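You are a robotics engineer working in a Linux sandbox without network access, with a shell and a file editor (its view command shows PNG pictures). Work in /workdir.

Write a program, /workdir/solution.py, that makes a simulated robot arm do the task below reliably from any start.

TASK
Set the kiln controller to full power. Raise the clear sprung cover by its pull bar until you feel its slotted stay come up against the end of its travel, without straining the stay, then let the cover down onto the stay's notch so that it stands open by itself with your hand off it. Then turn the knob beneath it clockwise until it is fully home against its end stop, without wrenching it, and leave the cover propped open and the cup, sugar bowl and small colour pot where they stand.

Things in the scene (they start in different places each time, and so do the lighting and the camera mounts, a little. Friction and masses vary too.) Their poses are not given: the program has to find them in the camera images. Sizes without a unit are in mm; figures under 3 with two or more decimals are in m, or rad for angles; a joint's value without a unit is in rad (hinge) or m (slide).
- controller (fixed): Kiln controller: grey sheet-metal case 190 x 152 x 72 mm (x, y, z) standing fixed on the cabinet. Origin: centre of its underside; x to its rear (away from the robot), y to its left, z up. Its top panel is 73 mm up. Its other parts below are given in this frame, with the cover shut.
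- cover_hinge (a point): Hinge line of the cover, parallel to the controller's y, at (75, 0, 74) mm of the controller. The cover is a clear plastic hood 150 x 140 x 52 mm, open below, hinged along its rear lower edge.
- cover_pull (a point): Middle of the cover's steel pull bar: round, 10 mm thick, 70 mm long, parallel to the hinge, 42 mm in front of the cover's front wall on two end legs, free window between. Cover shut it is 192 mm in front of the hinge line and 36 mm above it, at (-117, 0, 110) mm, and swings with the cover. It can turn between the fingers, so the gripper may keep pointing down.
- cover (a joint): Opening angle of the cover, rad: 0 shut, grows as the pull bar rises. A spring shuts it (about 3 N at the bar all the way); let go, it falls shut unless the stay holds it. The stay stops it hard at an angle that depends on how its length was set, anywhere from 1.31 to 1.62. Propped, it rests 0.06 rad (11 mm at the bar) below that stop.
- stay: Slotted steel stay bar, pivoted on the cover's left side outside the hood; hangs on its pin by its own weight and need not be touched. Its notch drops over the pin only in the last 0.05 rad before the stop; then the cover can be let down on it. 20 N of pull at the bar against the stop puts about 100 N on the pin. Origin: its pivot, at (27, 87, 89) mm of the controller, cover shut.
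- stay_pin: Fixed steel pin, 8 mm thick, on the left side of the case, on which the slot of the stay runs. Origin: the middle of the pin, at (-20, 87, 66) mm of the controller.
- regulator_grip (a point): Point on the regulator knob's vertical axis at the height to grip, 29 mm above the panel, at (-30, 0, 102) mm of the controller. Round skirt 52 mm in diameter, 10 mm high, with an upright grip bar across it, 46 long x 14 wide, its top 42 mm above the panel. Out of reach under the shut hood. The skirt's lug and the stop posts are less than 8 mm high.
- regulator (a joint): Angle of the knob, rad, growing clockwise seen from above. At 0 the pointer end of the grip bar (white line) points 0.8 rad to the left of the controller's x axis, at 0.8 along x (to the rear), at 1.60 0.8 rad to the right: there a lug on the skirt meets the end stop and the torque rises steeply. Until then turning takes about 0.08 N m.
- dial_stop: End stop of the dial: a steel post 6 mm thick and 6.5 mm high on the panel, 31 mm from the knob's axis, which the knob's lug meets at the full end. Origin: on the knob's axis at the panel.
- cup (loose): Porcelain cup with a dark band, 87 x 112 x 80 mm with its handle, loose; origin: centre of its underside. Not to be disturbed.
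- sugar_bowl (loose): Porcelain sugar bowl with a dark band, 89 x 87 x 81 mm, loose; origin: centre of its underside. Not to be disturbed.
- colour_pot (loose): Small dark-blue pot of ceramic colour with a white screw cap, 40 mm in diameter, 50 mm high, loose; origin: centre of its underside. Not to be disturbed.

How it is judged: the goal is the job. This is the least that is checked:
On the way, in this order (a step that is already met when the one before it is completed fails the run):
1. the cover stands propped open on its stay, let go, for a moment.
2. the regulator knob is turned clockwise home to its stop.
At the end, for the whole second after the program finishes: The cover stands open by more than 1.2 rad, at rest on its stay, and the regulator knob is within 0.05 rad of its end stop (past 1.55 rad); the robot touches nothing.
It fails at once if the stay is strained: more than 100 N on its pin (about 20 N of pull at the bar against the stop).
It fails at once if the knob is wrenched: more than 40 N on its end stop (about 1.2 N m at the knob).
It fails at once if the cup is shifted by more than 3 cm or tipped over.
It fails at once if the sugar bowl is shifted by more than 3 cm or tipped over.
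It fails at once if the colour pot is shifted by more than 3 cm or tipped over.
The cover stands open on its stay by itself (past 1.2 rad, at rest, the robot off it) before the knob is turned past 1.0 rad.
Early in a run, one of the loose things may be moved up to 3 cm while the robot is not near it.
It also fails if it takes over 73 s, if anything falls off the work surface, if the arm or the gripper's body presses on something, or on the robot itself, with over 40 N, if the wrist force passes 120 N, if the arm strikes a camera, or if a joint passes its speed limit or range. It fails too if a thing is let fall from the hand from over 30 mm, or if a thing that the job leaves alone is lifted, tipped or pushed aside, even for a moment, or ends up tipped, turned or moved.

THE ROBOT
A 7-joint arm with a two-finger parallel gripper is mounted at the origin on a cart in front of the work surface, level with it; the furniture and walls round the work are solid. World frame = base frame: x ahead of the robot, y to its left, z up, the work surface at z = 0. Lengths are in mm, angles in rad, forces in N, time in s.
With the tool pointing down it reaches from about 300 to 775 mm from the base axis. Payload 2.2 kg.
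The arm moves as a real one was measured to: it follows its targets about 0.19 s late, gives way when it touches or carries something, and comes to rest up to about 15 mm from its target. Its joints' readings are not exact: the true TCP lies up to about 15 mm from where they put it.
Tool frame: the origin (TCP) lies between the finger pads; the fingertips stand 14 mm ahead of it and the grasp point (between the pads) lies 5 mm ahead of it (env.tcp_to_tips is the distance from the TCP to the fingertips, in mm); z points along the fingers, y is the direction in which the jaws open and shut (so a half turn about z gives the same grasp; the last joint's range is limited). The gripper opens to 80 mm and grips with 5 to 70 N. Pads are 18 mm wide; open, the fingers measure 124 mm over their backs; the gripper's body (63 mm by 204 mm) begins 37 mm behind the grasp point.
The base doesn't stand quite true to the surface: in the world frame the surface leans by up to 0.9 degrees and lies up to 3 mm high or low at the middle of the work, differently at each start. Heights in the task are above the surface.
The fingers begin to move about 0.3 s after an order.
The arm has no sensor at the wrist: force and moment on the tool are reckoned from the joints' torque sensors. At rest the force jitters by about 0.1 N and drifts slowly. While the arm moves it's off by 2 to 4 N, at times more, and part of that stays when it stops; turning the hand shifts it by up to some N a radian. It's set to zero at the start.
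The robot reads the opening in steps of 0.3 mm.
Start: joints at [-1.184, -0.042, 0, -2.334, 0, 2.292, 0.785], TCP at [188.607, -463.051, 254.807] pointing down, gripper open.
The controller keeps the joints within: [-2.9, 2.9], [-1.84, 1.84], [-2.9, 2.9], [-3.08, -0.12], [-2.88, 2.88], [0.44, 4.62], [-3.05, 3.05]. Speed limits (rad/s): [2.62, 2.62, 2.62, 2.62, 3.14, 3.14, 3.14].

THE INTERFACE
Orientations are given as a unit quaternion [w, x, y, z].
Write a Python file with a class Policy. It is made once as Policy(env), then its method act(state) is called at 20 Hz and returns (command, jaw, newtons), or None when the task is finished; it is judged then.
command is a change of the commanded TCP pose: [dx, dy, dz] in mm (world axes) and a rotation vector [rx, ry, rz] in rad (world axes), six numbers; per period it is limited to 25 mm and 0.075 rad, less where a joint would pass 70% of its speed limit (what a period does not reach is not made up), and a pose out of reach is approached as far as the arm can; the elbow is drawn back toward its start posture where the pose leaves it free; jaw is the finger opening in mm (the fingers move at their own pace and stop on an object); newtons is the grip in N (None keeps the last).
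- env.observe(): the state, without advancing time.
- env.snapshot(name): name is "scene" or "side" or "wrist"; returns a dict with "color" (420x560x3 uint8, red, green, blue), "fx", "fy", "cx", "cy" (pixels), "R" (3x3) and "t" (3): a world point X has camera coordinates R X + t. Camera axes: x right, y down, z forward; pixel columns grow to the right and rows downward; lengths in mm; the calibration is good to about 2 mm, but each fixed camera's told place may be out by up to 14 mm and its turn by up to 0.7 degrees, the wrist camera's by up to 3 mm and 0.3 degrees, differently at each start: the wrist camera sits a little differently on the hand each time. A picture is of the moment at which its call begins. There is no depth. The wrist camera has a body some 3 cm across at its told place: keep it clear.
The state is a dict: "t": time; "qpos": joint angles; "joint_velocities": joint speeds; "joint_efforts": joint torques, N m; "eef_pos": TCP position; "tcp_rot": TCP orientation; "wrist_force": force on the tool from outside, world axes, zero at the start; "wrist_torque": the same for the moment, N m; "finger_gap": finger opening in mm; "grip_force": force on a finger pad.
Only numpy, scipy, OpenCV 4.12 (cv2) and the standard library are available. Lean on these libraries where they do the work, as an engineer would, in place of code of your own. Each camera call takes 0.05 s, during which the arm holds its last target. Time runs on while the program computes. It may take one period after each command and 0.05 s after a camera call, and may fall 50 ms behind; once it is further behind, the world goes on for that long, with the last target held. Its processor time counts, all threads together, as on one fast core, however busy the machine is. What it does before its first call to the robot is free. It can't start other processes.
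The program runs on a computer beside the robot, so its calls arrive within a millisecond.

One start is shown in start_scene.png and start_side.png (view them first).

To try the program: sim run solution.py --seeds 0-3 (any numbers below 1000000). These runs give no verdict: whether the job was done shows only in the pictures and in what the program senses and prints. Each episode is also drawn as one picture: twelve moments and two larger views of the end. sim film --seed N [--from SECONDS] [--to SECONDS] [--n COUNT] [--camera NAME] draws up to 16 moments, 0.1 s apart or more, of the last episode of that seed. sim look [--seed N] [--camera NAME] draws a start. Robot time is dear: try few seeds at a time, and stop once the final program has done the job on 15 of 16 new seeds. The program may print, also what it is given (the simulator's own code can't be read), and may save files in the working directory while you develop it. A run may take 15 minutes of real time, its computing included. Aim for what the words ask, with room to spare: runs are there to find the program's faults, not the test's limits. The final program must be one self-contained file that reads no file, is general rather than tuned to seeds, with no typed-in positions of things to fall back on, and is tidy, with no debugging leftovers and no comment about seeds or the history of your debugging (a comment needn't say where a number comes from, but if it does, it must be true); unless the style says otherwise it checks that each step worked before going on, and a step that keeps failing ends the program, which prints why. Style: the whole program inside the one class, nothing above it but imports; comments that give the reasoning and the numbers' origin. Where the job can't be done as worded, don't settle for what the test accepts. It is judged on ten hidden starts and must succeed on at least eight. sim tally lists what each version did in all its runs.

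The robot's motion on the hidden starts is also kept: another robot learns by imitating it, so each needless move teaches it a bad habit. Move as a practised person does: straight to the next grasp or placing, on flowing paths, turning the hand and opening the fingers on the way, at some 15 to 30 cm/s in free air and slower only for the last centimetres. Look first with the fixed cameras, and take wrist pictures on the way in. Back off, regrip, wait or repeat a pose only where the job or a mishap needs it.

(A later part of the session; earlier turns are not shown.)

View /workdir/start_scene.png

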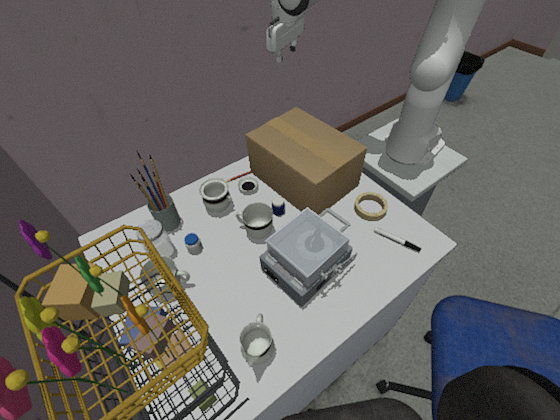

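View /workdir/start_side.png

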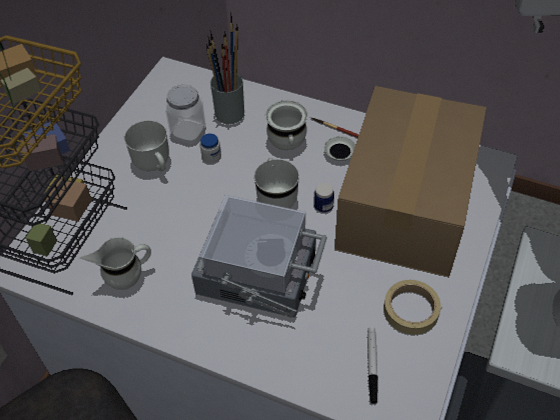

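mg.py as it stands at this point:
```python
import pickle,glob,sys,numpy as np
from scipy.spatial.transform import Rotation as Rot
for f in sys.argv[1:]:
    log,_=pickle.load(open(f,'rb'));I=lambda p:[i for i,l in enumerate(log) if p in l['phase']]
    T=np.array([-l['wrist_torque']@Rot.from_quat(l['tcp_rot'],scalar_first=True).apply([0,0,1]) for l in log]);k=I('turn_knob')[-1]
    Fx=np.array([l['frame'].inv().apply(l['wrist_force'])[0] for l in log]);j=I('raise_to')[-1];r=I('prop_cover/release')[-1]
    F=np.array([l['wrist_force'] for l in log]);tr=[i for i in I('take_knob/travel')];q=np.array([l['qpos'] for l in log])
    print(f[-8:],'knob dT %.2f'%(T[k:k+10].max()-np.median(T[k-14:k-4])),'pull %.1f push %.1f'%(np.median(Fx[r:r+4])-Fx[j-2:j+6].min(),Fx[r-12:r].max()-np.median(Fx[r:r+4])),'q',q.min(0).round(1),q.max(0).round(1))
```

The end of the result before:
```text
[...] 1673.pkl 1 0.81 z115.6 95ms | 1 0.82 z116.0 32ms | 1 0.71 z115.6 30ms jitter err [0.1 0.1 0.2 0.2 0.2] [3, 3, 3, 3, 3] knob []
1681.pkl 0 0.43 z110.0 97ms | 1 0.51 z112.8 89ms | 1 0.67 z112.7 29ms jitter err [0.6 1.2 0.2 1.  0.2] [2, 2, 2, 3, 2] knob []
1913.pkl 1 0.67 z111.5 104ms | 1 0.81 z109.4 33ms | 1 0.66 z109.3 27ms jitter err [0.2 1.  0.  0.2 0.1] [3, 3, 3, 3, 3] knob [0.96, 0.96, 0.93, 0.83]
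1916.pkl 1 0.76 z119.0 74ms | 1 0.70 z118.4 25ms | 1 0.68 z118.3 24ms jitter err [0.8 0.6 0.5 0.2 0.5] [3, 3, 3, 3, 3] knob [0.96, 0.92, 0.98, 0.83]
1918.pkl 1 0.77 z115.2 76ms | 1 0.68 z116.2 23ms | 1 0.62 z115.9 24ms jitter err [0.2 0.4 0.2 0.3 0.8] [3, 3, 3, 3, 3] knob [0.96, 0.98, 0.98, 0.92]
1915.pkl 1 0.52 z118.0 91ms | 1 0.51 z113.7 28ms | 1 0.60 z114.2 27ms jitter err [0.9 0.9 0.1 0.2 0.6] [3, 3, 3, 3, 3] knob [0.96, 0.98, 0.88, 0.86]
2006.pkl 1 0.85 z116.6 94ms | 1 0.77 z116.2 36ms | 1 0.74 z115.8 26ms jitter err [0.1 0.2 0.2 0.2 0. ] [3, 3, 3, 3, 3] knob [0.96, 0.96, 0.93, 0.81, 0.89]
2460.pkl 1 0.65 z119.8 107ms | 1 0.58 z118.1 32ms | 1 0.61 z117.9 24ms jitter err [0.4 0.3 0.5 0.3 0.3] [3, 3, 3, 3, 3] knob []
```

```bash
cd /workdir; sim run solution.py --seeds 109,200-206 | grep -vE "drawn|printed"
```

```text
seed 109: ran (18.92 s, 0.12 s of it while the program computed)
  peaks (forces smoothed over 0.04 s; joint_speed as a share of its limit): {'wrist_N': 9.13, 'joint_speed': 0.39}
    Done at 17.6 s: cover propped at 1.43 rad, knob at 1.62 rad
seed 200: ran (18.65 s, 0.15 s of it while the program computed)
  peaks (forces smoothed over 0.04 s; joint_speed as a share of its limit): {'wrist_N': 10.83, 'joint_speed': 0.42}
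    Done at 17.3 s: cover propped at 1.42 rad, knob at 1.58 rad
seed 201: ran (18.98 s, 0.13 s of it while the program computed)
  peaks (forces smoothed over 0.04 s; joint_speed as a share of its limit): {'wrist_N': 9.59, 'joint_speed': 0.39}
    Done at 17.6 s: cover propped at 1.46 rad, knob at 1.61 rad
seed 202: ran (18.33 s, 0.18 s of it while the program computed)
  peaks (forces smoothed over 0.04 s; joint_speed as a share of its limit): {'wrist_N': 9.48, 'joint_speed': 0.39}
    Done at 17.0 s: cover propped at 1.36 rad, knob at 1.57 rad
seed 203: ran (18.35 s, 0.25 s of it while the program computed)
  peaks (forces smoothed over 0.04 s; joint_speed as a share of its limit): {'wrist_N': 9.53, 'joint_speed': 0.41}
    Done at 17.0 s: cover propped at 1.36 rad, knob at 1.61 rad
seed 204: ran (17.72 s, 0.12 s of it while the program computed)
  peaks (forces smoothed over 0.04 s; joint_speed as a share of its limit): {'wrist_N': 9.39, 'joint_speed': 0.43}
    Done at 16.4 s: cover propped at 1.28 rad, knob at 1.63 rad
seed 205: ran (18.35 s, 0.1 s of it while the program computed)
  peaks (forces smoothed over 0.04 s; joint_speed as a share of its limit): {'wrist_N': 9.5, 'joint_speed': 0.37}
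    Done at 17.0 s: cover propped at 1.38 rad, knob at 1.60 rad
seed 206: ran (19.28 s, 0.18 s of it while the program computed)
  peaks (forces smoothed over 0.04 s; joint_speed as a share of its limit): {'wrist_N': 9.23, 'joint_speed': 0.39}
    Done at 17.9 s: cover propped at 1.52 rad, knob at 1.63 rad
8 run
```

```bash
cd /workdir; sim run solution.py --seeds 207-215 | grep -vE "drawn|printed"; python3 - <<'E'
import cv2,glob,numpy as np
ims=[]
for s in range(200,216):
    im=cv2.imread(glob.glob('pics/film_*_%d.png'%s)[0])[675:];a=cv2.resize(im[110:360,200:450],(300,300),interpolation=cv2.INTER_CUBIC);cv2.putText(a,str(s),(3,20),0,.7,(0,0,255),2)
    ims.append(np.vstack([np.hstack([a,np.zeros((300,100,3),np.uint8)]),im[110:360,700:1100]]))
cv2.imwrite('pics/za.png',np.vstack([np.hstack(ims[i:i+4]) for i in (0,4)]));cv2.imwrite('pics/zb.png',np.vstack([np.hstack(ims[i:i+4]) for i in (8,12)]))
E
sim tally | tail -2
```

View /workdir/pics/za.png

View /workdir/pics/zb.png

```text
seed 207: ran (19.16 s, 0.16 s of it while the program computed)
  peaks (forces smoothed over 0.04 s; joint_speed as a share of its limit): {'wrist_N': 9.41, 'joint_speed': 0.41}
    Done at 17.8 s: cover propped at 1.49 rad, knob at 1.62 rad
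seed 208: ran (19.57 s, 0.27 s of it while the program computed)
  peaks (forces smoothed over 0.04 s; joint_speed as a share of its limit): {'wrist_N': 9.53, 'joint_speed': 0.43}
    Done at 18.2 s: cover propped at 1.52 rad, knob at 1.61 rad
seed 209: ran (17.87 s, 0.17 s of it while the program computed)
  peaks (forces smoothed over 0.04 s; joint_speed as a share of its limit): {'wrist_N': 9.32, 'joint_speed': 0.4}
    Done at 16.5 s: cover propped at 1.31 rad, knob at 1.61 rad
seed 210: ran (17.96 s, 0.16 s of it while the program computed)
  peaks (forces smoothed over 0.04 s; joint_speed as a share of its limit): {'wrist_N': 10.01, 'joint_speed': 0.41}
    Done at 16.6 s: cover propped at 1.28 rad, knob at 1.62 rad
seed 211: ran (18.57 s, 0.32 s of it while the program computed)
  peaks (forces smoothed over 0.04 s; joint_speed as a share of its limit): {'wrist_N': 9.45, 'joint_speed': 0.41}
    Done at 17.2 s: cover propped at 1.36 rad, knob at 1.61 rad
seed 212: ran (19.2 s, 0.25 s of it while the program computed)
  peaks (forces smoothed over 0.04 s; joint_speed as a share of its limit): {'wrist_N': 10.91, 'joint_speed': 0.55}
    Done at 17.9 s: cover propped at 1.31 rad, knob at 1.55 rad
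seed 213: ran (18.36 s, 0.21 s of it while the program computed)
  peaks (forces smoothed over 0.04 s; joint_speed as a share of its limit): {'wrist_N': 10.47, 'joint_speed': 0.41}
    Done at 17.0 s: cover propped at 1.37 rad, knob at 1.59 rad
seed 214: ran (18.77 s, 0.28 s of it while the program computed)
  peaks (forces smoothed over 0.04 s; joint_speed as a share of its limit): {'wrist_N': 9.94, 'joint_speed': 0.39}
    Done at 17.4 s: cover propped at 1.40 rad, knob at 1.57 rad
seed 215: ran (18.91 s, 0.21 s of it while the program computed)
  peaks (forces smoothed over 0.04 s; joint_speed as a share of its limit): {'wrist_N': 9.39, 'joint_speed': 0.37}
    Done at 17.6 s: cover propped at 1.41 rad, knob at 1.60 rad
9 run
version 8, solution.py: 16 runs, on seeds 100-115; peak wrist force 15 N, highest fall 0 mm, largest shift of a thing to be left alone 0 mm
version 9, solution.py as it stands: 17 runs, on seeds 109,200-215; peak wrist force 11 N, highest fall 0 mm, largest shift of a thing to be left alone 0 mm
```

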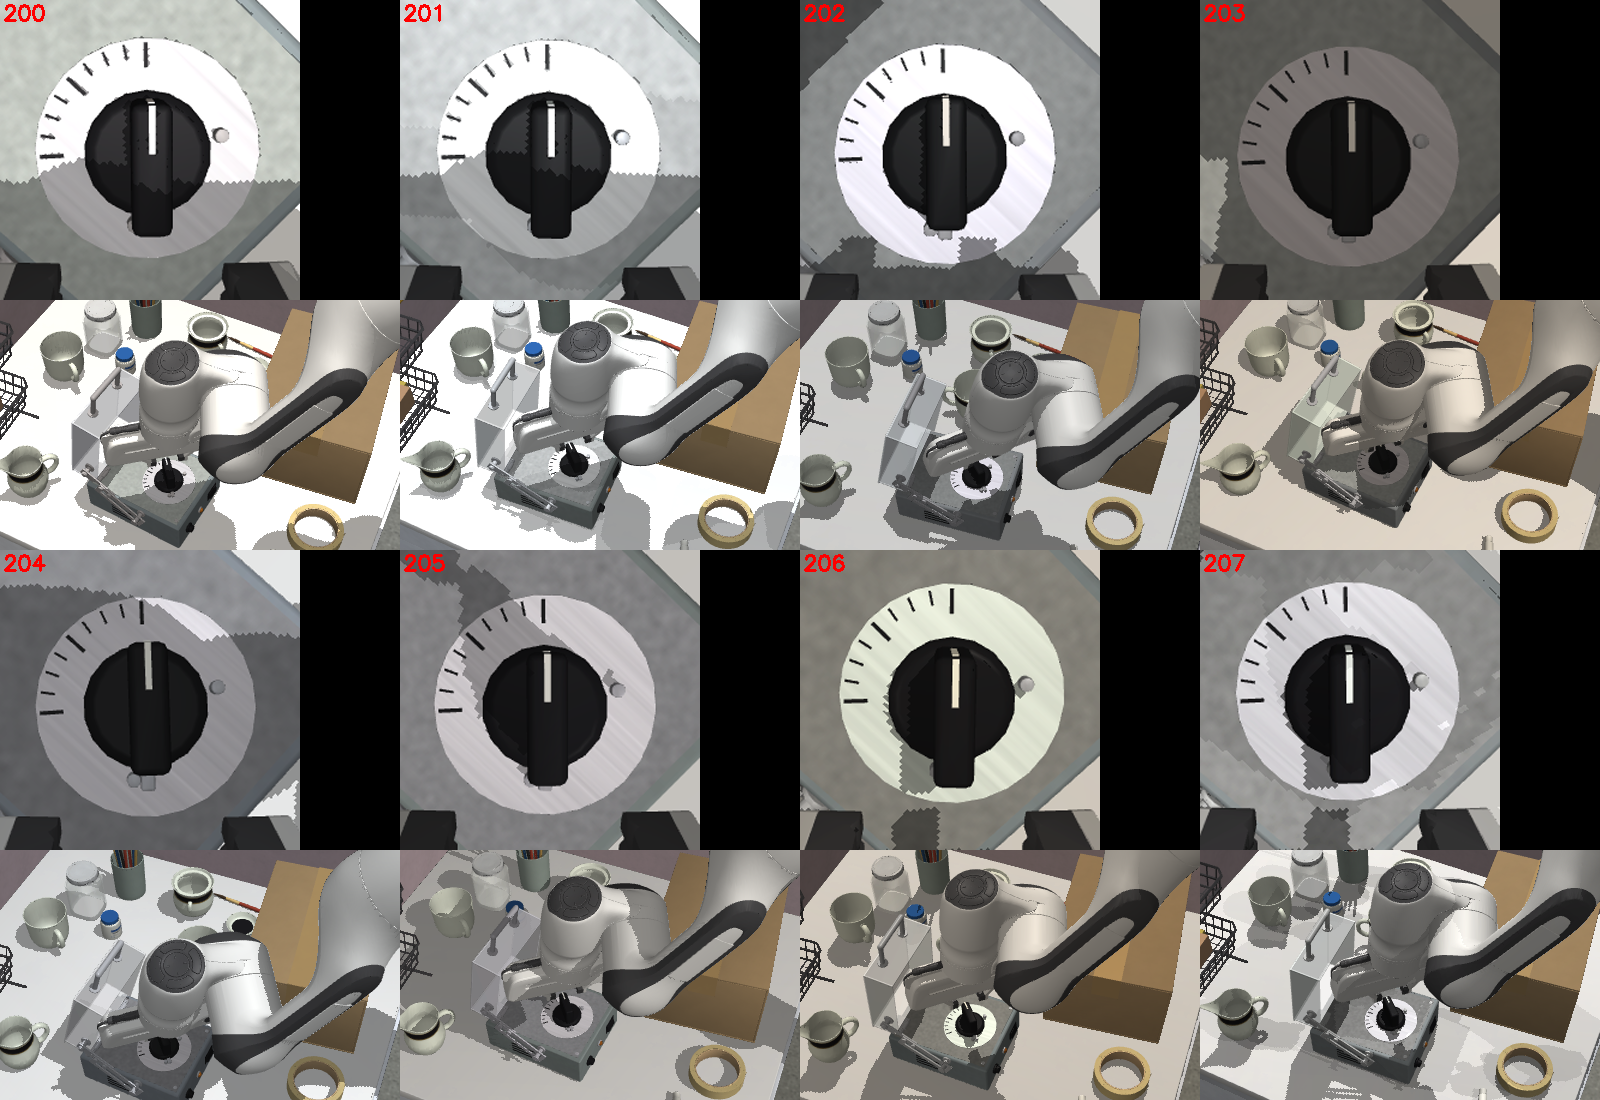

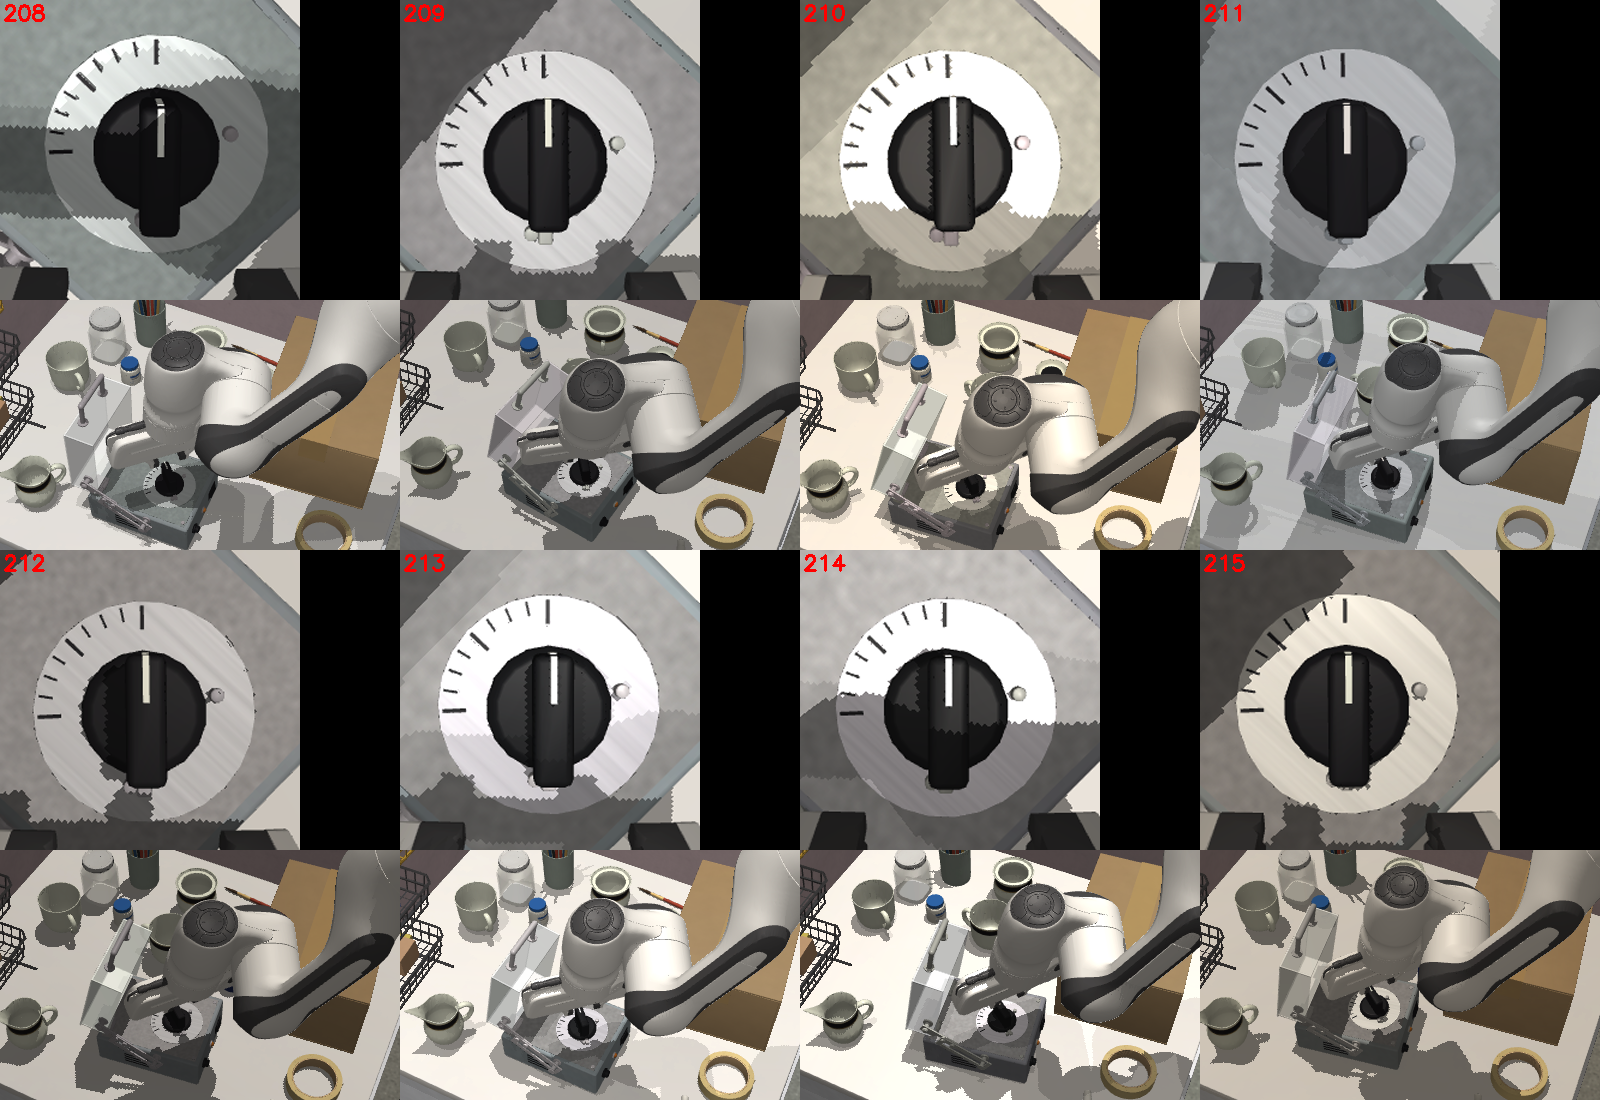

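```bash
cd /workdir; sim run dbg.py --seeds 212 | grep -v drawn; python3 mg.py $(ls data/r_* | tail -1); python3 - <<'E'
import cv2,glob,numpy as np
def slope(g,rows,u0,sg,w):
    U=[]
    for v in rows:
        p=sg*g[v,u0-w:u0+w+1];lo,hi=max(p[0],p[-1]),p.max();q=np.clip(p-(lo+hi)/2,0,None);U.append((q*np.arange(-w,w+1)).sum()/max(q.sum(),1e-6))
    return np.polyfit(rows,U,1)[0],u0+np.mean(U)
for s in range(200,216):
    g=cv2.cvtColor(cv2.imread(glob.glob('pics/film_*_%d.png'%s)[0])[675:,:600],cv2.COLOR_BGR2GRAY).astype(float)
    b=cv2.blur(g,(3,36));r=b[:,315:340]-np.maximum(b[:,309:334],b[:,321:346]);v,u=np.unravel_index(r[190:250].argmax(),(60,25));v+=190;u+=315
    a,_=slope(g,np.arange(v-14,v+15),u,1,6)
    b=cv2.blur(g,(1,15));r=np.minimum(b[:,311:331],b[:,319:339])-b[:,315:335];v,u=np.unravel_index(r[135:175].argmax(),(40,20));v+=135;u+=315
    t,_=slope(g,np.arange(v-6,v+7),u,-1,4);print(s,'pointer minus last tick, clockwise: %.3f'%(t-a))
E
```

```text
seed 212: ran (19.2 s, 0.25 s of it while the program computed)
  peaks (forces smoothed over 0.04 s; joint_speed as a share of its limit): {'wrist_N': 10.91, 'joint_speed': 0.55}
  printed:
     mount -2.5 coarse [458. 133. 110.] 0.12
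     fit 3.75 (np.float64(0.41975308641975306), array([599.162, 132.734,   3.014]), Rotation.from_matrix(array([[ 0.993, -0.115, -0.003],
                                [ 0.115,  0.993, -0.004],
                                [ 0.004,  0.004,  1.   ]]))) 34 81 [458.  133.4 110. ] [0.   0.   0.12] fit 3.75 (np.float64(0.5384615384615384), array([599.197, 131.172,   9.706]), Rotation.from_matrix(array([[ 0.996, -0.09 , -0.003],
                                [ 0.09 ,  0.996,  0.001],
                                [ 0.003, -0.001,  1.   ]]))) 42 78 [458.  133.4 110. ] [0.   0.   0.12] fit 3.75 (np.float64(0.5454545454545454), array([597.719, 133.34 ,  13.497]), Rotation.from_matrix(array([[ 0.992, -0.125, -0.001],
                                [ 0.125,  0.992,  0.   ],
                                [ 0.001, -0.   ,  1.   ]]))) 42 77 [458.  133.4 110. ] [0.   0.   0.12] ptr 0.13 0.03
     fit 3.85 (np.float64(0.410958904109589), array([597.533, 133.721,  11.444]), Rotation.from_matrix(array([[ 0.994, -0.113, -0.002],
                                [ 0.113,  0.994, -0.   ],
                                [ 0.002, -0.   ,  1.   ]]))) 30 73 [481.5 118.8 123.3] [-0.    -0.001  0.125] fit 3.85 (np.float64(0.4931506849315068), array([598.428, 132.076,   8.906]), Rotation.from_matrix(array([[ 0.996, -0.093, -0.003],
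                                [ 0.093,  0.996,  0.001],
                                [ 0.003, -0.001,  1.   ]]))) 36 73 [481.5 118.8 123.3] [-0.    -0.001  0.125] fit 3.85 (np.float64(0.21518987341772153), array([593.56 , 168.615,   7.429]), Rotation.from_matrix(array([[ 0.997, -0.077,  0.   ],
                                [ 0.077,  0.997,  0.002],
                                [-0.   , -0.002,  1.   ]]))) 17 79 [481.5 118.8 123.3] [-0.    -0.001  0.125] fit 3.85 (np.float64(0.25333333333333335), array([592.288, 170.576,  17.918]), Rotation.from_matrix(array([[ 0.996, -0.089,  0.001],
                                [ 0.089,  0.996,  0.001],
                                [-0.001, -0.001,  1.   ]]))) 19 75 [481.5 118.8 123.3] [-0.    -0.001  0.125] ptr 0.21 0.02
     fit 4.05 (np.float64(0.5106382978723404), array([598.484, 132.736,   9.168]), Rotation.from_matrix(array([[ 0.996, -0.093, -0.003],
                                [ 0.093,  0.996,  0.001],
                                [ 0.003, -0.001,  1.   ]]))) 24 47 [481.6 121.3 118.6] [-0.001 -0.003  0.093] ptr -0.15 0.00
     grip 5.55 s gap 9.2 [-0.  -1.6  0.6]
     stop 8.55 s 1.385
     notch 9.45 s True drop 0.079
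     fit 12.15 (np.float64(0.9583333333333334), array([596.259, 137.672,   6.966]), Rotation.from_matrix(array([[ 0.996, -0.093, -0.003],
                                [ 0.093,  0.996,  0.001],
                                [ 0.003, -0.001,  1.   ]]))) 46 48 [568.3 130.  111.1] [-0.001 -0.003  0.093] ptr 0.19 1.18
     fit 12.50 (np.float64(0.8958333333333334), array([595.237, 138.853,   6.286]), Rotation.from_matrix(array([[ 0.996, -0.093, -0.003],
                                [ 0.093,  0.996,  0.001],
                                [ 0.003, -0.001,  1.   ]]))) 43 48 [566.1 135.  108.9] [-0.001 -0.003  0.093] ptr 0.17 1.20
     fit 12.75 (np.float64(0.9512195121951219), array([594.987, 137.768,   5.956]), Rotation.from_matrix(array([[ 0.996, -0.093, -0.003],
                                [ 0.093,  0.996,  0.001],
                                [ 0.003, -0.001,  1.   ]]))) 39 41 [565.  136.1 108.2] [-0.001 -0.003  0.093] ptr 0.16 1.24
     grip 14.25 s gap 14.3 [ 0.4 -0.2 -0.3]
     home 16.65 s 1.589 gap 13.9
     fit 17.85 (np.float64(0.7777777777777778), array([594.569, 141.965,   8.214]), Rotation.from_matrix(array([[ 0.996, -0.093, -0.003],
                                [ 0.093,  0.996,  0.001],
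                                [ 0.003, -0.001,  1.   ]]))) 28 28 [567.  136.4 104.8] [-0.001 -0.003  0.093] ptr 1.55 1.22
    Done at 17.9 s: cover propped at 1.31 rad, knob at 1.55 rad
    /workdir/data/r_1799215696_2853.pkl
1 run
2853.pkl knob dT 0.34 pull 9.3 push 3.2 q [-1.2 -0.5 -0.7 -2.7 -0.2  2.2 -0.7] [ 1.   0.5  0.4 -1.8  0.2  3.   2. ]
200 pointer minus last tick, clockwise: -0.004
201 pointer minus last tick, clockwise: 0.001
202 pointer minus last tick, clockwise: 0.019
203 pointer minus last tick, clockwise: 0.019
204 pointer minus last tick, clockwise: 0.042
205 pointer minus last tick, clockwise: -0.006
206 pointer minus last tick, clockwise: 0.015
207 pointer minus last tick, clockwise: 0.013
208 pointer minus last tick, clockwise: -0.003
209 pointer minus last tick, clockwise: 0.027
210 pointer minus last tick, clockwise: 0.011
211 pointer minus last tick, clockwise: 0.040
212 pointer minus last tick, clockwise: 0.017
213 pointer minus last tick, clockwise: -0.010
214 pointer minus last tick, clockwise: -0.007
215 pointer minus last tick, clockwise: -0.019
```

```bash
cd /workdir; sed -n '300,$p' solution.py; grep -n "print\|seed\|open(" solution.py; sim tally | tail -3
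```

```text
    @staticmethod
    def capped(vector, length):
        return vector * min(1.0, length / max(np.linalg.norm(vector), 1e-9))

    # -------------------------------------------------------------- motion

    def step(self, pos=None, rot=None, free=False):
        """The command that moves the reference pose to (pos, rot).

        The arm rests some mm off its target, so in free air a trim integrates
        its distance from the reference of one delay ago, mostly at low speed.
        In contact the trim is held, lest it wind up against the load.
        """
        if pos is not None:
            self.ref_pos, self.ref_rot = pos, rot
        self.history = self.history[-8:] + [(self.t, self.ref_pos, self.ref_rot)]
        if free:
            due = self.t - self.LAG - self.DT / 2
            _, due_pos, due_rot = min(self.history, key=lambda h: abs(h[0] - due))
            lead = np.r_[(self.ref_pos - due_pos) / 15, (self.ref_rot * due_rot.inv()).as_rotvec() / 0.05]
            error = np.r_[due_pos - self.pos, (due_rot * self.rot.inv()).as_rotvec()]
            limit = np.repeat([20.0, 0.06], 3)
            self.trim = np.clip(self.trim + 0.15 * error / (1 + lead @ lead), -limit, limit)
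        move = self.capped(self.ref_pos + self.trim[:3] - self.sent_pos, 24.5)
        target = Rot.from_rotvec(self.trim[3:]) * self.ref_rot
        turn = self.capped((target * self.sent_rot.inv()).as_rotvec(), 0.074)
        self.sent_pos = self.sent_pos + move
        self.sent_rot = Rot.from_rotvec(turn) * self.sent_rot
        return np.r_[move, turn], self.jaw, self.grip

    def travel(self, via, goal, top_speed, turn=(0.0, 1.0), look=None, end_speed=28.0):
        """Follow a spline that rounds the `via` corners and ends at `goal()`.

        The hand turns during the share `turn` of the way.  `look()` may take a
        picture (it then returns True) and so move the goal; the path follows.
        """
        def pose(pos, rot):
            # Heading first: a turn of over pi must not go the other way round.
            return np.r_[pos, (rot * self.DOWN).as_euler("ZYX")]

        start, end = pose(self.ref_pos, self.ref_rot), pose(*goal())
        corners = np.array([start[:3], *via, end[:3]])
        knots = np.r_[0, 0, np.linspace(0, 1, len(corners) - 1), 1, 1]
        path = BSpline(knots, corners, 2)(np.linspace(0, 1, 300))
        along = np.r_[0, np.cumsum(np.linalg.norm(np.diff(path, axis=0), axis=1))]
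        length, swing = along[-1], end[3:] - start[3:]
        # The eased turn peaks at 1.5 times its mean rate; the limit is 1.5 rad/s.
        top_speed = min(top_speed, length * (turn[1] - turn[0]) / max(np.linalg.norm(swing), 0.01))

        done, speed, period, shift, forces = 0.0, 0.0, self.DT, np.zeros(6), []
        while done < length:
            behind = pose(*goal()) - end - shift
            shift += np.r_[self.capped(0.35 * behind[:3], 4.0), self.capped(0.35 * behind[3:], 0.05)]
            speed = min(speed + 550 * self.DT, top_speed, end_speed + 1.7 * (length - done))
            if length - done < 40 and (np.linalg.norm(behind[:3]) > 5 or np.linalg.norm(behind[3:]) > 0.1):
                speed = 0.0                       # line up before the fingers go in
            done = min(done + speed * period, length)
            u = np.clip((done / length - turn[0]) / (turn[1] - turn[0]), 0, 1)
            angles = start[3:] + swing * u * u * (3 - 2 * u) + shift[3:]
            pos = np.array([np.interp(done, along, axis) for axis in path.T]) + shift[:3]
            yield self.step(pos, Rot.from_euler("ZYX", angles) * self.DOWN, free=True)
            forces = forces[-10:] + [self.force]
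            if look and len(forces) > 10 and np.linalg.norm(forces[-1] - forces[0]) > 15.0:
                raise self.Failed("the hand bumped into something")
            # A picture costs a period, which the next step makes up.
            period = self.DT * (2 if look and look() else 1)

    def close_on(self, name, width, grip):
        """Shut the jaws (the arm settles during their delay) and check the grasp."""
        self.jaw, self.grip = 0.0, grip
        aim, gaps = self.ref_pos, [self.gap]
        while len(gaps) < 30 and gaps[0] - self.gap < 3:
            yield self.step(free=True)
            gaps.append(self.gap)
        # Just before the pads touch, take the arm's rest offset as the trim: from
        # here on a reference at the measured position means no push on the thing.
        self.ref_pos, self.trim[:3] = self.pos, self.sent_pos - self.pos
        while len(gaps) < 30 and gaps[-2] - self.gap > 0.5:
            yield self.step()
            gaps.append(self.gap)
        if abs(self.gap - width) > 3.0 or np.linalg.norm(self.pos - aim) > 10.0:
            raise self.Failed(f"the grasp missed the {name} (jaws at {self.gap:.0f} mm)")

    def release(self, jaw):
        """Stop pressing, and open the jaws until they are well off the thing."""
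        self.jaw, pos, rot = jaw, self.pos, self.rot
        for _ in range(30):
            yield self.step(pos, rot)
            if self.gap > jaw - 12:
                return
        raise self.Failed("the jaws do not open")

    def withdraw(self, distance):
        """Back straight out along the tool's axis."""
        out, rot = -distance * self.ref_rot.apply(self.UP), self.ref_rot
        end = self.ref_pos + out
        yield from self.travel([end - out / 2], lambda: (end, rot), 200.0, end_speed=70.0)

    # -------------------------------------------------------------- vision

    @staticmethod
    def matrix(pic):
        lens = np.array([[pic["fx"], 0, pic["cx"]], [0, pic["fy"], pic["cy"]], [0, 0, 1]])
        return lens @ np.c_[pic["R"], pic["t"]]

    @staticmethod
    def eye(pic):
        return -np.array(pic["R"]).T @ pic["t"]

    @staticmethod
    def tone(pic, blur):
        """Log brightness, in which an edge is as strong in shadow as in light."""
        grey = cv2.cvtColor(pic["color"], cv2.COLOR_RGB2GRAY).astype(np.float32)
        return np.log(cv2.GaussianBlur(grey, (0, 0), blur) + 15)

    def project(self, pic, points):
        m = self.matrix(pic)
        h = points @ m[:, :3].T + m[:, 3]
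        return (h[..., :2] / h[..., 2:]).astype(np.float32)

    def sample(self, pic, tone, points):
        """The tone where world points (any shape x 3) show; NaN out of view."""
        uv = self.project(pic, points.reshape(len(points), -1, 3))
        return cv2.remap(tone, uv, None, cv2.INTER_LINEAR, borderValue=np.nan).reshape(points.shape[:-1])

    def calibrate_wrist_camera(self):
        """Find the mount's sideways error (up to 3 mm) from the black pads' inner edges."""
        pic = self.env.snapshot("wrist")
        tone, offsets = self.tone(pic, 0.8), np.arange(-5, 5.01, 0.1)
        found = []
        for side in (-1, 1):
            spots = [[(x, side * self.gap / 2 + y, self.env.tcp_to_tips) for x in range(-8, -1)]
                     for y in offsets]
            spots = self.pos + self.rot.apply(np.reshape(spots, (-1, 3)))
            profile = self.sample(pic, tone, spots.reshape(len(offsets), -1, 3)).mean(axis=1)
            found.append(offsets[np.argmin(side * np.gradient(profile))])
        error = np.mean(found) if np.ptp(found) < 4.0 else 0.0
        self.mount = np.array(pic["R"]) @ self.rot.apply([0, error, 0])

    def wrist_picture(self):
        pic = dict(self.env.snapshot("wrist"))
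        pic["t"] = pic["t"] + self.mount
        tone = self.tone(pic, 0.8)
        # Blank the fingers: a wedge about the jaws, with 4 mm to spare.
        wedge = [(x * 13, y * (self.gap / 2 + back), z) for x in (-1, 1) for y in (-1, 1)
                 for back, z in ((16, 17), (28, -25))]
        hull = cv2.convexHull(self.project(pic, self.pos + self.rot.apply(wedge)).astype(np.int32))
        cv2.fillConvexPoly(tone, hull, np.nan)
        return pic, tone

    def outline_score(self, pic, tone, centre, frame, cell, n):
        """How well OUTLINE fits (0 to 1) at each cell of an n x n grid about `centre`."""
        axes = frame.as_matrix()[:, :2] * cell
        score = np.zeros((n, n), np.float32)
        for z, lines in self.OUTLINE.items():
            # In a plan view at its own height each edge is a row or a column.
            corner = centre + z * self.UP - axes.sum(axis=1) * (n // 2)
            warp = self.matrix(pic) @ np.r_[np.c_[axes, corner], [[0, 0, 1]]]
            plan = cv2.warpPerspective(tone, warp, (n, n), borderValue=np.nan,
                                       flags=cv2.INTER_LINEAR | cv2.WARP_INVERSE_MAP)
            gx, gy = (np.abs(np.nan_to_num(cv2.Sobel(plan, -1, *d))) for d in ((1, 0), (0, 1)))
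            # Clipping makes the hood's faint edges count as much as strong ones.
            edges = np.clip(4 * (gy - 1.5 * gx), 0, 1), np.clip(4 * (gx - 1.5 * gy), 0, 1)
            for along_y, x, y, length in lines:
                k = int(length / cell) | 1
                line = cv2.blur(edges[along_y], (1, k) if along_y else (k, 1))
                score += np.roll(line, (-round(y / cell), -round(x / cell)), (0, 1))
        return score / sum(map(len, self.OUTLINE.values()))

    def find_controller(self):
        """Search the arm's reach for the outline, in both fixed cameras at once."""
        centre, cell, n = np.array([(300 + 775) / 2, 0, 0]), 4.0, 200
        slack = np.ones((9, 9), np.uint8)         # 16 mm each way: the cameras' errors
        for _ in range(self.TRIES):
            pics = [self.env.snapshot(name) for name in ("scene", "side")]
            tones = [self.tone(pic, pic["fx"] / 570) for pic in pics]
            best = 0.0
            for yaw in np.arange(-0.9, 0.91, 0.06):
                frame = Rot.from_rotvec(yaw * self.UP)
                maps = [self.outline_score(*view, centre, frame, cell, n) for view in zip(pics, tones)]
                _, score, _, (x, y) = cv2.minMaxLoc(sum(cv2.dilate(m, slack) for m in maps) / 2)
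                if score > best:
                    near = cv2.rectangle(np.zeros((n, n), np.uint8), (x - 4, y - 4), (x + 4, y + 4), 1, -1)
                    peak = np.mean([cv2.minMaxLoc(m, near)[3] for m in maps], axis=0)
                    best, self.frame = score, frame
                    self.origin = centre + frame.apply([*((peak - n // 2) * cell), 0])
            if best > 0.55:                       # the controller scores about 0.75, clutter 0.5
                return
        raise self.Failed("the fixed cameras do not find the controller")

    def see_bar(self, fixes):
        """Refine the shut controller's pose after `fixes` good pictures; True if it fits."""
        pic, tone = self.wrist_picture()
        # The hood's top has a bright rim; the legs measure 8 mm in the pictures.
        rim = [(75, 70, 126), (-75, 70, 126), (-75, -70, 126), (75, -70, 126)]
        model = [piece for a, b in zip(rim, rim[1:]) for piece in self.pieces(a, b, sign=1)]
        for side in (-1, 1):
            model += self.pieces((-117, -28, 110), (-117, 28, 110), 5 * side)
            for y in (-35, 35):
                model += self.pieces((-110, y, 110), (-82, y, 110), 4 * side)
        model += self.pieces((85, 76, 68), (-85, 76, 68)) + self.dial_edges(pic)
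        # The first picture may be blurred by the motion, so the second is fitted
        # freely too.  The last shows too little to do more than adjust.
        span, tilt = ((6, 6, 12, 0.04), 0.01) if fixes < 2 else ((3, 3, 2, 0.005), 0.003)

        def fit(origin, frame):
            return self.fit_edges(pic, tone, model, origin, frame, self.BAR, span, tilt)

        # Without a pose that this picture bears out well, search afresh.
        fits = [fit(self.origin, self.frame)] if fixes else []
        if not fixes or (fixes == 1 and fits[0][0] < 0.5):
            fits += [fit(*pose) for pose in self.candidates(pic, tone)]
        if not self.adopt(*max(fits, key=lambda f: f[0])):
            return False
        # The pointer shows faintly through the hood: enough to plan the next grasp.
        angle, contrast = self.read_pointer(pic, tone)
        if contrast > self.knob_contrast:
            self.knob, self.knob_contrast = np.clip(angle, 0.0, self.KNOB_HOME), contrast
        return True

    def candidates(self, pic, tone):
        """Yield the outline's best pose at each of three heights.

        The fixed cameras' and the joints' errors add up to some 40 mm.  The outline
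        alone tells height poorly, so the edge fit chooses among the three.
        """
        cell, n = 2.0, 160
        near = cv2.circle(np.zeros((n, n), np.uint8), (n // 2, n // 2), 22, 1, -1)
        for dz in (-10, 0, 10):
            centre, poses = self.origin + dz * self.UP, []
            for yaw in (-0.03, 0.03):
                frame = Rot.from_rotvec(yaw * self.UP) * self.frame
                _, score, _, peak = cv2.minMaxLoc(self.outline_score(pic, tone, centre, frame, cell, n), near)
                poses.append((score, centre + frame.apply([*((np.array(peak) - n // 2) * cell), 0]), frame))
            yield max(poses, key=lambda pose: pose[0])[1:]

    def adopt(self, share, origin, frame):
        """Take a fitted pose if enough of its edges were found (usually 60 to 95%)."""
        if share < 0.45:
            return False
        self.origin, self.frame = origin, frame
        return True

    def see_knob(self, fixes):
        """Refine the knob's place and angle after `fixes` good pictures; True if in plain view."""
        pic, tone = self.wrist_picture()
        # Circles say nothing about yaw or lean, so those stay as they are.
        span = (12, 12, 10, 1e-4) if fixes < 2 else (3, 3, 2, 1e-4)
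        fit = self.fit_edges(pic, tone, self.dial_edges(pic), self.origin, self.frame, self.KNOB, span, 1e-4)
        if not self.adopt(*fit):
            return False
        angle, contrast = self.read_pointer(pic, tone)
        if contrast < 0.3:                        # about 1 bare, 0.1 through the hood
            return False
        self.knob = angle
        return True

    @staticmethod
    def pieces(a, b, radius=0.0, sign=0):
        """Cut the edge a-b into short rows (start, end, radius, sign).

        `radius` picks one outline of a rod.  `sign` is 1 if the edge is brighter
        on its left as seen in the picture, -1 if darker, 0 if it may be either.
        """
        ends = np.linspace(a, b, int(np.ceil(np.linalg.norm(np.subtract(a, b)) / 14)) + 1)
        return [[*p, *q, radius, sign] for p, q in zip(ends, ends[1:])]

    def dial_edges(self, pic):
        """The black skirt and the pale dial round it, with the radii the pictures show."""
        axis = self.KNOB[:2]
        toward_eye = self.local(self.eye(pic))[:2] - axis
        turn = np.linspace(0, 2 * np.pi, 25)
        circle = np.c_[np.cos(turn), np.sin(turn)]
        model = []
        for p, q in zip(circle, circle[1:]):
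            # The skirt's outline is its foot on the camera's side, else its top.
            skirt_z = 74 if toward_eye @ (p + q) / 2 > 26 else 83
            for radius, z, sign in ((25.5, skirt_z, -1), (47, 73.5, 1)):
                model.append([*(axis + radius * p), z, *(axis + radius * q), z, 0, sign])
        return model

    def fit_edges(self, pic, tone, model, origin, frame, pivot, span, tilt):
        """Fit a pose to the picture; return (share of pieces on an edge, origin, frame).

        Shadows give stronger edges than the hood does, so first the shift and yaw
        that bring the most pieces onto edges are picked from a grid of +-`span`
        (x, y, z, yaw).  Robust least squares then polishes the pose, turning it
        about `pivot` and letting it lean by about `tilt`.
        """
        model, grain = np.array(model), 0.25
        grid = np.stack(np.meshgrid(*(np.linspace(-s, s, k) for s, k in zip(span, (13, 13, 9, 5)))), -1)
        grid = np.insert(grid.reshape(-1, 4), [3, 3], 0.0, axis=1)
        prior = np.array([span[0], span[1], span[2] / 2, tilt, tilt, span[3] / 2]) ** -2.0
        total = np.zeros(6)
        for stage, reach in enumerate((1.5 * span[0] + 2, 2.0, 1.5, 1.25)):
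            a, b = origin + frame.apply(model[:, :3]), origin + frame.apply(model[:, 3:6])
            middle, about = (a + b) / 2, origin + frame.apply(pivot)
            normal = np.cross(b - a, middle - self.eye(pic))
            normal /= np.linalg.norm(normal, axis=1, keepdims=True)
            rows = np.c_[normal, np.cross(middle - about, normal)]

            # The brightness profile across each piece, and the edges in it.
            offsets = np.arange(-reach - 0.5, reach + 0.51, grain)
            across = normal[:, None] * (model[:, 6, None] + offsets)[..., None]
            profile = self.sample(pic, tone, np.linspace(a, b, 7, axis=1)[:, :, None] + across[:, None])
            profile = np.exp(profile).mean(axis=1)     # the log would pull edges toward the dark
            slope = np.nan_to_num((profile[:, 4:] - profile[:, :-4]) / profile.mean(axis=1, keepdims=True))
            slope = np.where(model[:, 7:] == 0, np.abs(slope), slope * model[:, 7:]).clip(0)
            strength = slope / (slope + 0.015)

            if stage == 0:
                peaks = strength * (slope >= cv2.dilate(slope, np.ones((1, 7), np.uint8)))
                peaks[:, [0, -1]] = 0
                nearness = gaussian_filter1d(peaks, span[0] / 10 / grain + 1, mode="constant")
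                index = np.rint((grid @ rows.T + reach) / grain).astype(int).clip(0, slope.shape[1] - 1)
                delta = grid[nearness[np.arange(len(model)), index].sum(axis=1).argmax()]
            else:
                peak = slope.argmax(axis=1)
                miss = offsets[2:-2][peak]
                found = (peak > 0) & (peak < slope.shape[1] - 1) & (strength.max(axis=1) > 0.3)
                delta = np.zeros(6)
                for _ in range(5):
                    weight = found * strength.max(axis=1) / (1 + (2 * (miss - rows @ delta) / reach) ** 2)
                    delta = np.linalg.solve(rows.T @ (weight[:, None] * rows) + np.diag(prior),
                                            rows.T @ (weight * miss) - prior * total)
            total += delta
            frame = Rot.from_rotvec(delta[3:]) * frame
            origin = about + delta[:3] - frame.apply(pivot)
        seen = np.isfinite(profile).all(axis=1)
        agree = np.sum(found & (np.abs(miss - rows @ delta) < 0.7))
        return agree / max(seen.sum(), 36), origin, frame      # a few pieces prove nothing

    def read_pointer(self, pic, tone):
        """The knob's angle from the white line on its grip bar, and the line's contrast."""
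        angles = np.arange(-0.15, 1.8, 0.01)
        heading = self.POINTER_AT_ZERO - angles
        along = np.c_[np.cos(heading), np.sin(heading), 0 * heading][:, None, None]
        # In the pictures the line is 3 mm wide, 7 to 23 mm from the axis.  It may
        # lie 1.5 mm to one side, so that its direction decides, not its place.
        spots = (np.r_[self.KNOB[:2], self.KNOB_TOP] + along * np.linspace(8.5, 21.5, 12)[:, None]
                 + np.cross(self.UP, along) * np.arange(-4.25, 4.26, 0.25)[:, None, None])
        profile = self.sample(pic, tone, self.world(spots.reshape(-1, 3)).reshape(spots.shape)).mean(axis=2)
        inside = (profile[:, 8:-14] + profile[:, 14:-8]) / 2         # 0.75 mm each side of its middle
        outside = np.maximum(profile[:, :-22], profile[:, 22:])      # 2.75 mm each side
        contrast = np.nan_to_num(inside - outside).max(axis=1)
        return angles[contrast.argmax()], contrast.max()
64:            print(f"Giving up at {self.t:.1f} s: {why}")
82:        print(f"Done at {self.t:.1f} s: cover propped at {self.cover:.2f} rad, knob at {self.knob:.2f} rad")
94:                print(f"Trying again at {self.t:.1f} s: {why}")
204:            print("The knob's stop was felt, but the camera could not confirm it.")
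version 7, fault.py: 1 runs, on seeds 4; peak wrist force 11 N, highest fall 0 mm, largest shift of a thing to be left alone 0 mm
version 8, solution.py: 16 runs, on seeds 100-115; peak wrist force 15 N, highest fall 0 mm, largest shift of a thing to be left alone 0 mm
version 9, solution.py as it stands: 17 runs, on seeds 109,200-215; peak wrist force 11 N, highest fall 0 mm, largest shift of a thing to be left alone 0 mm
```

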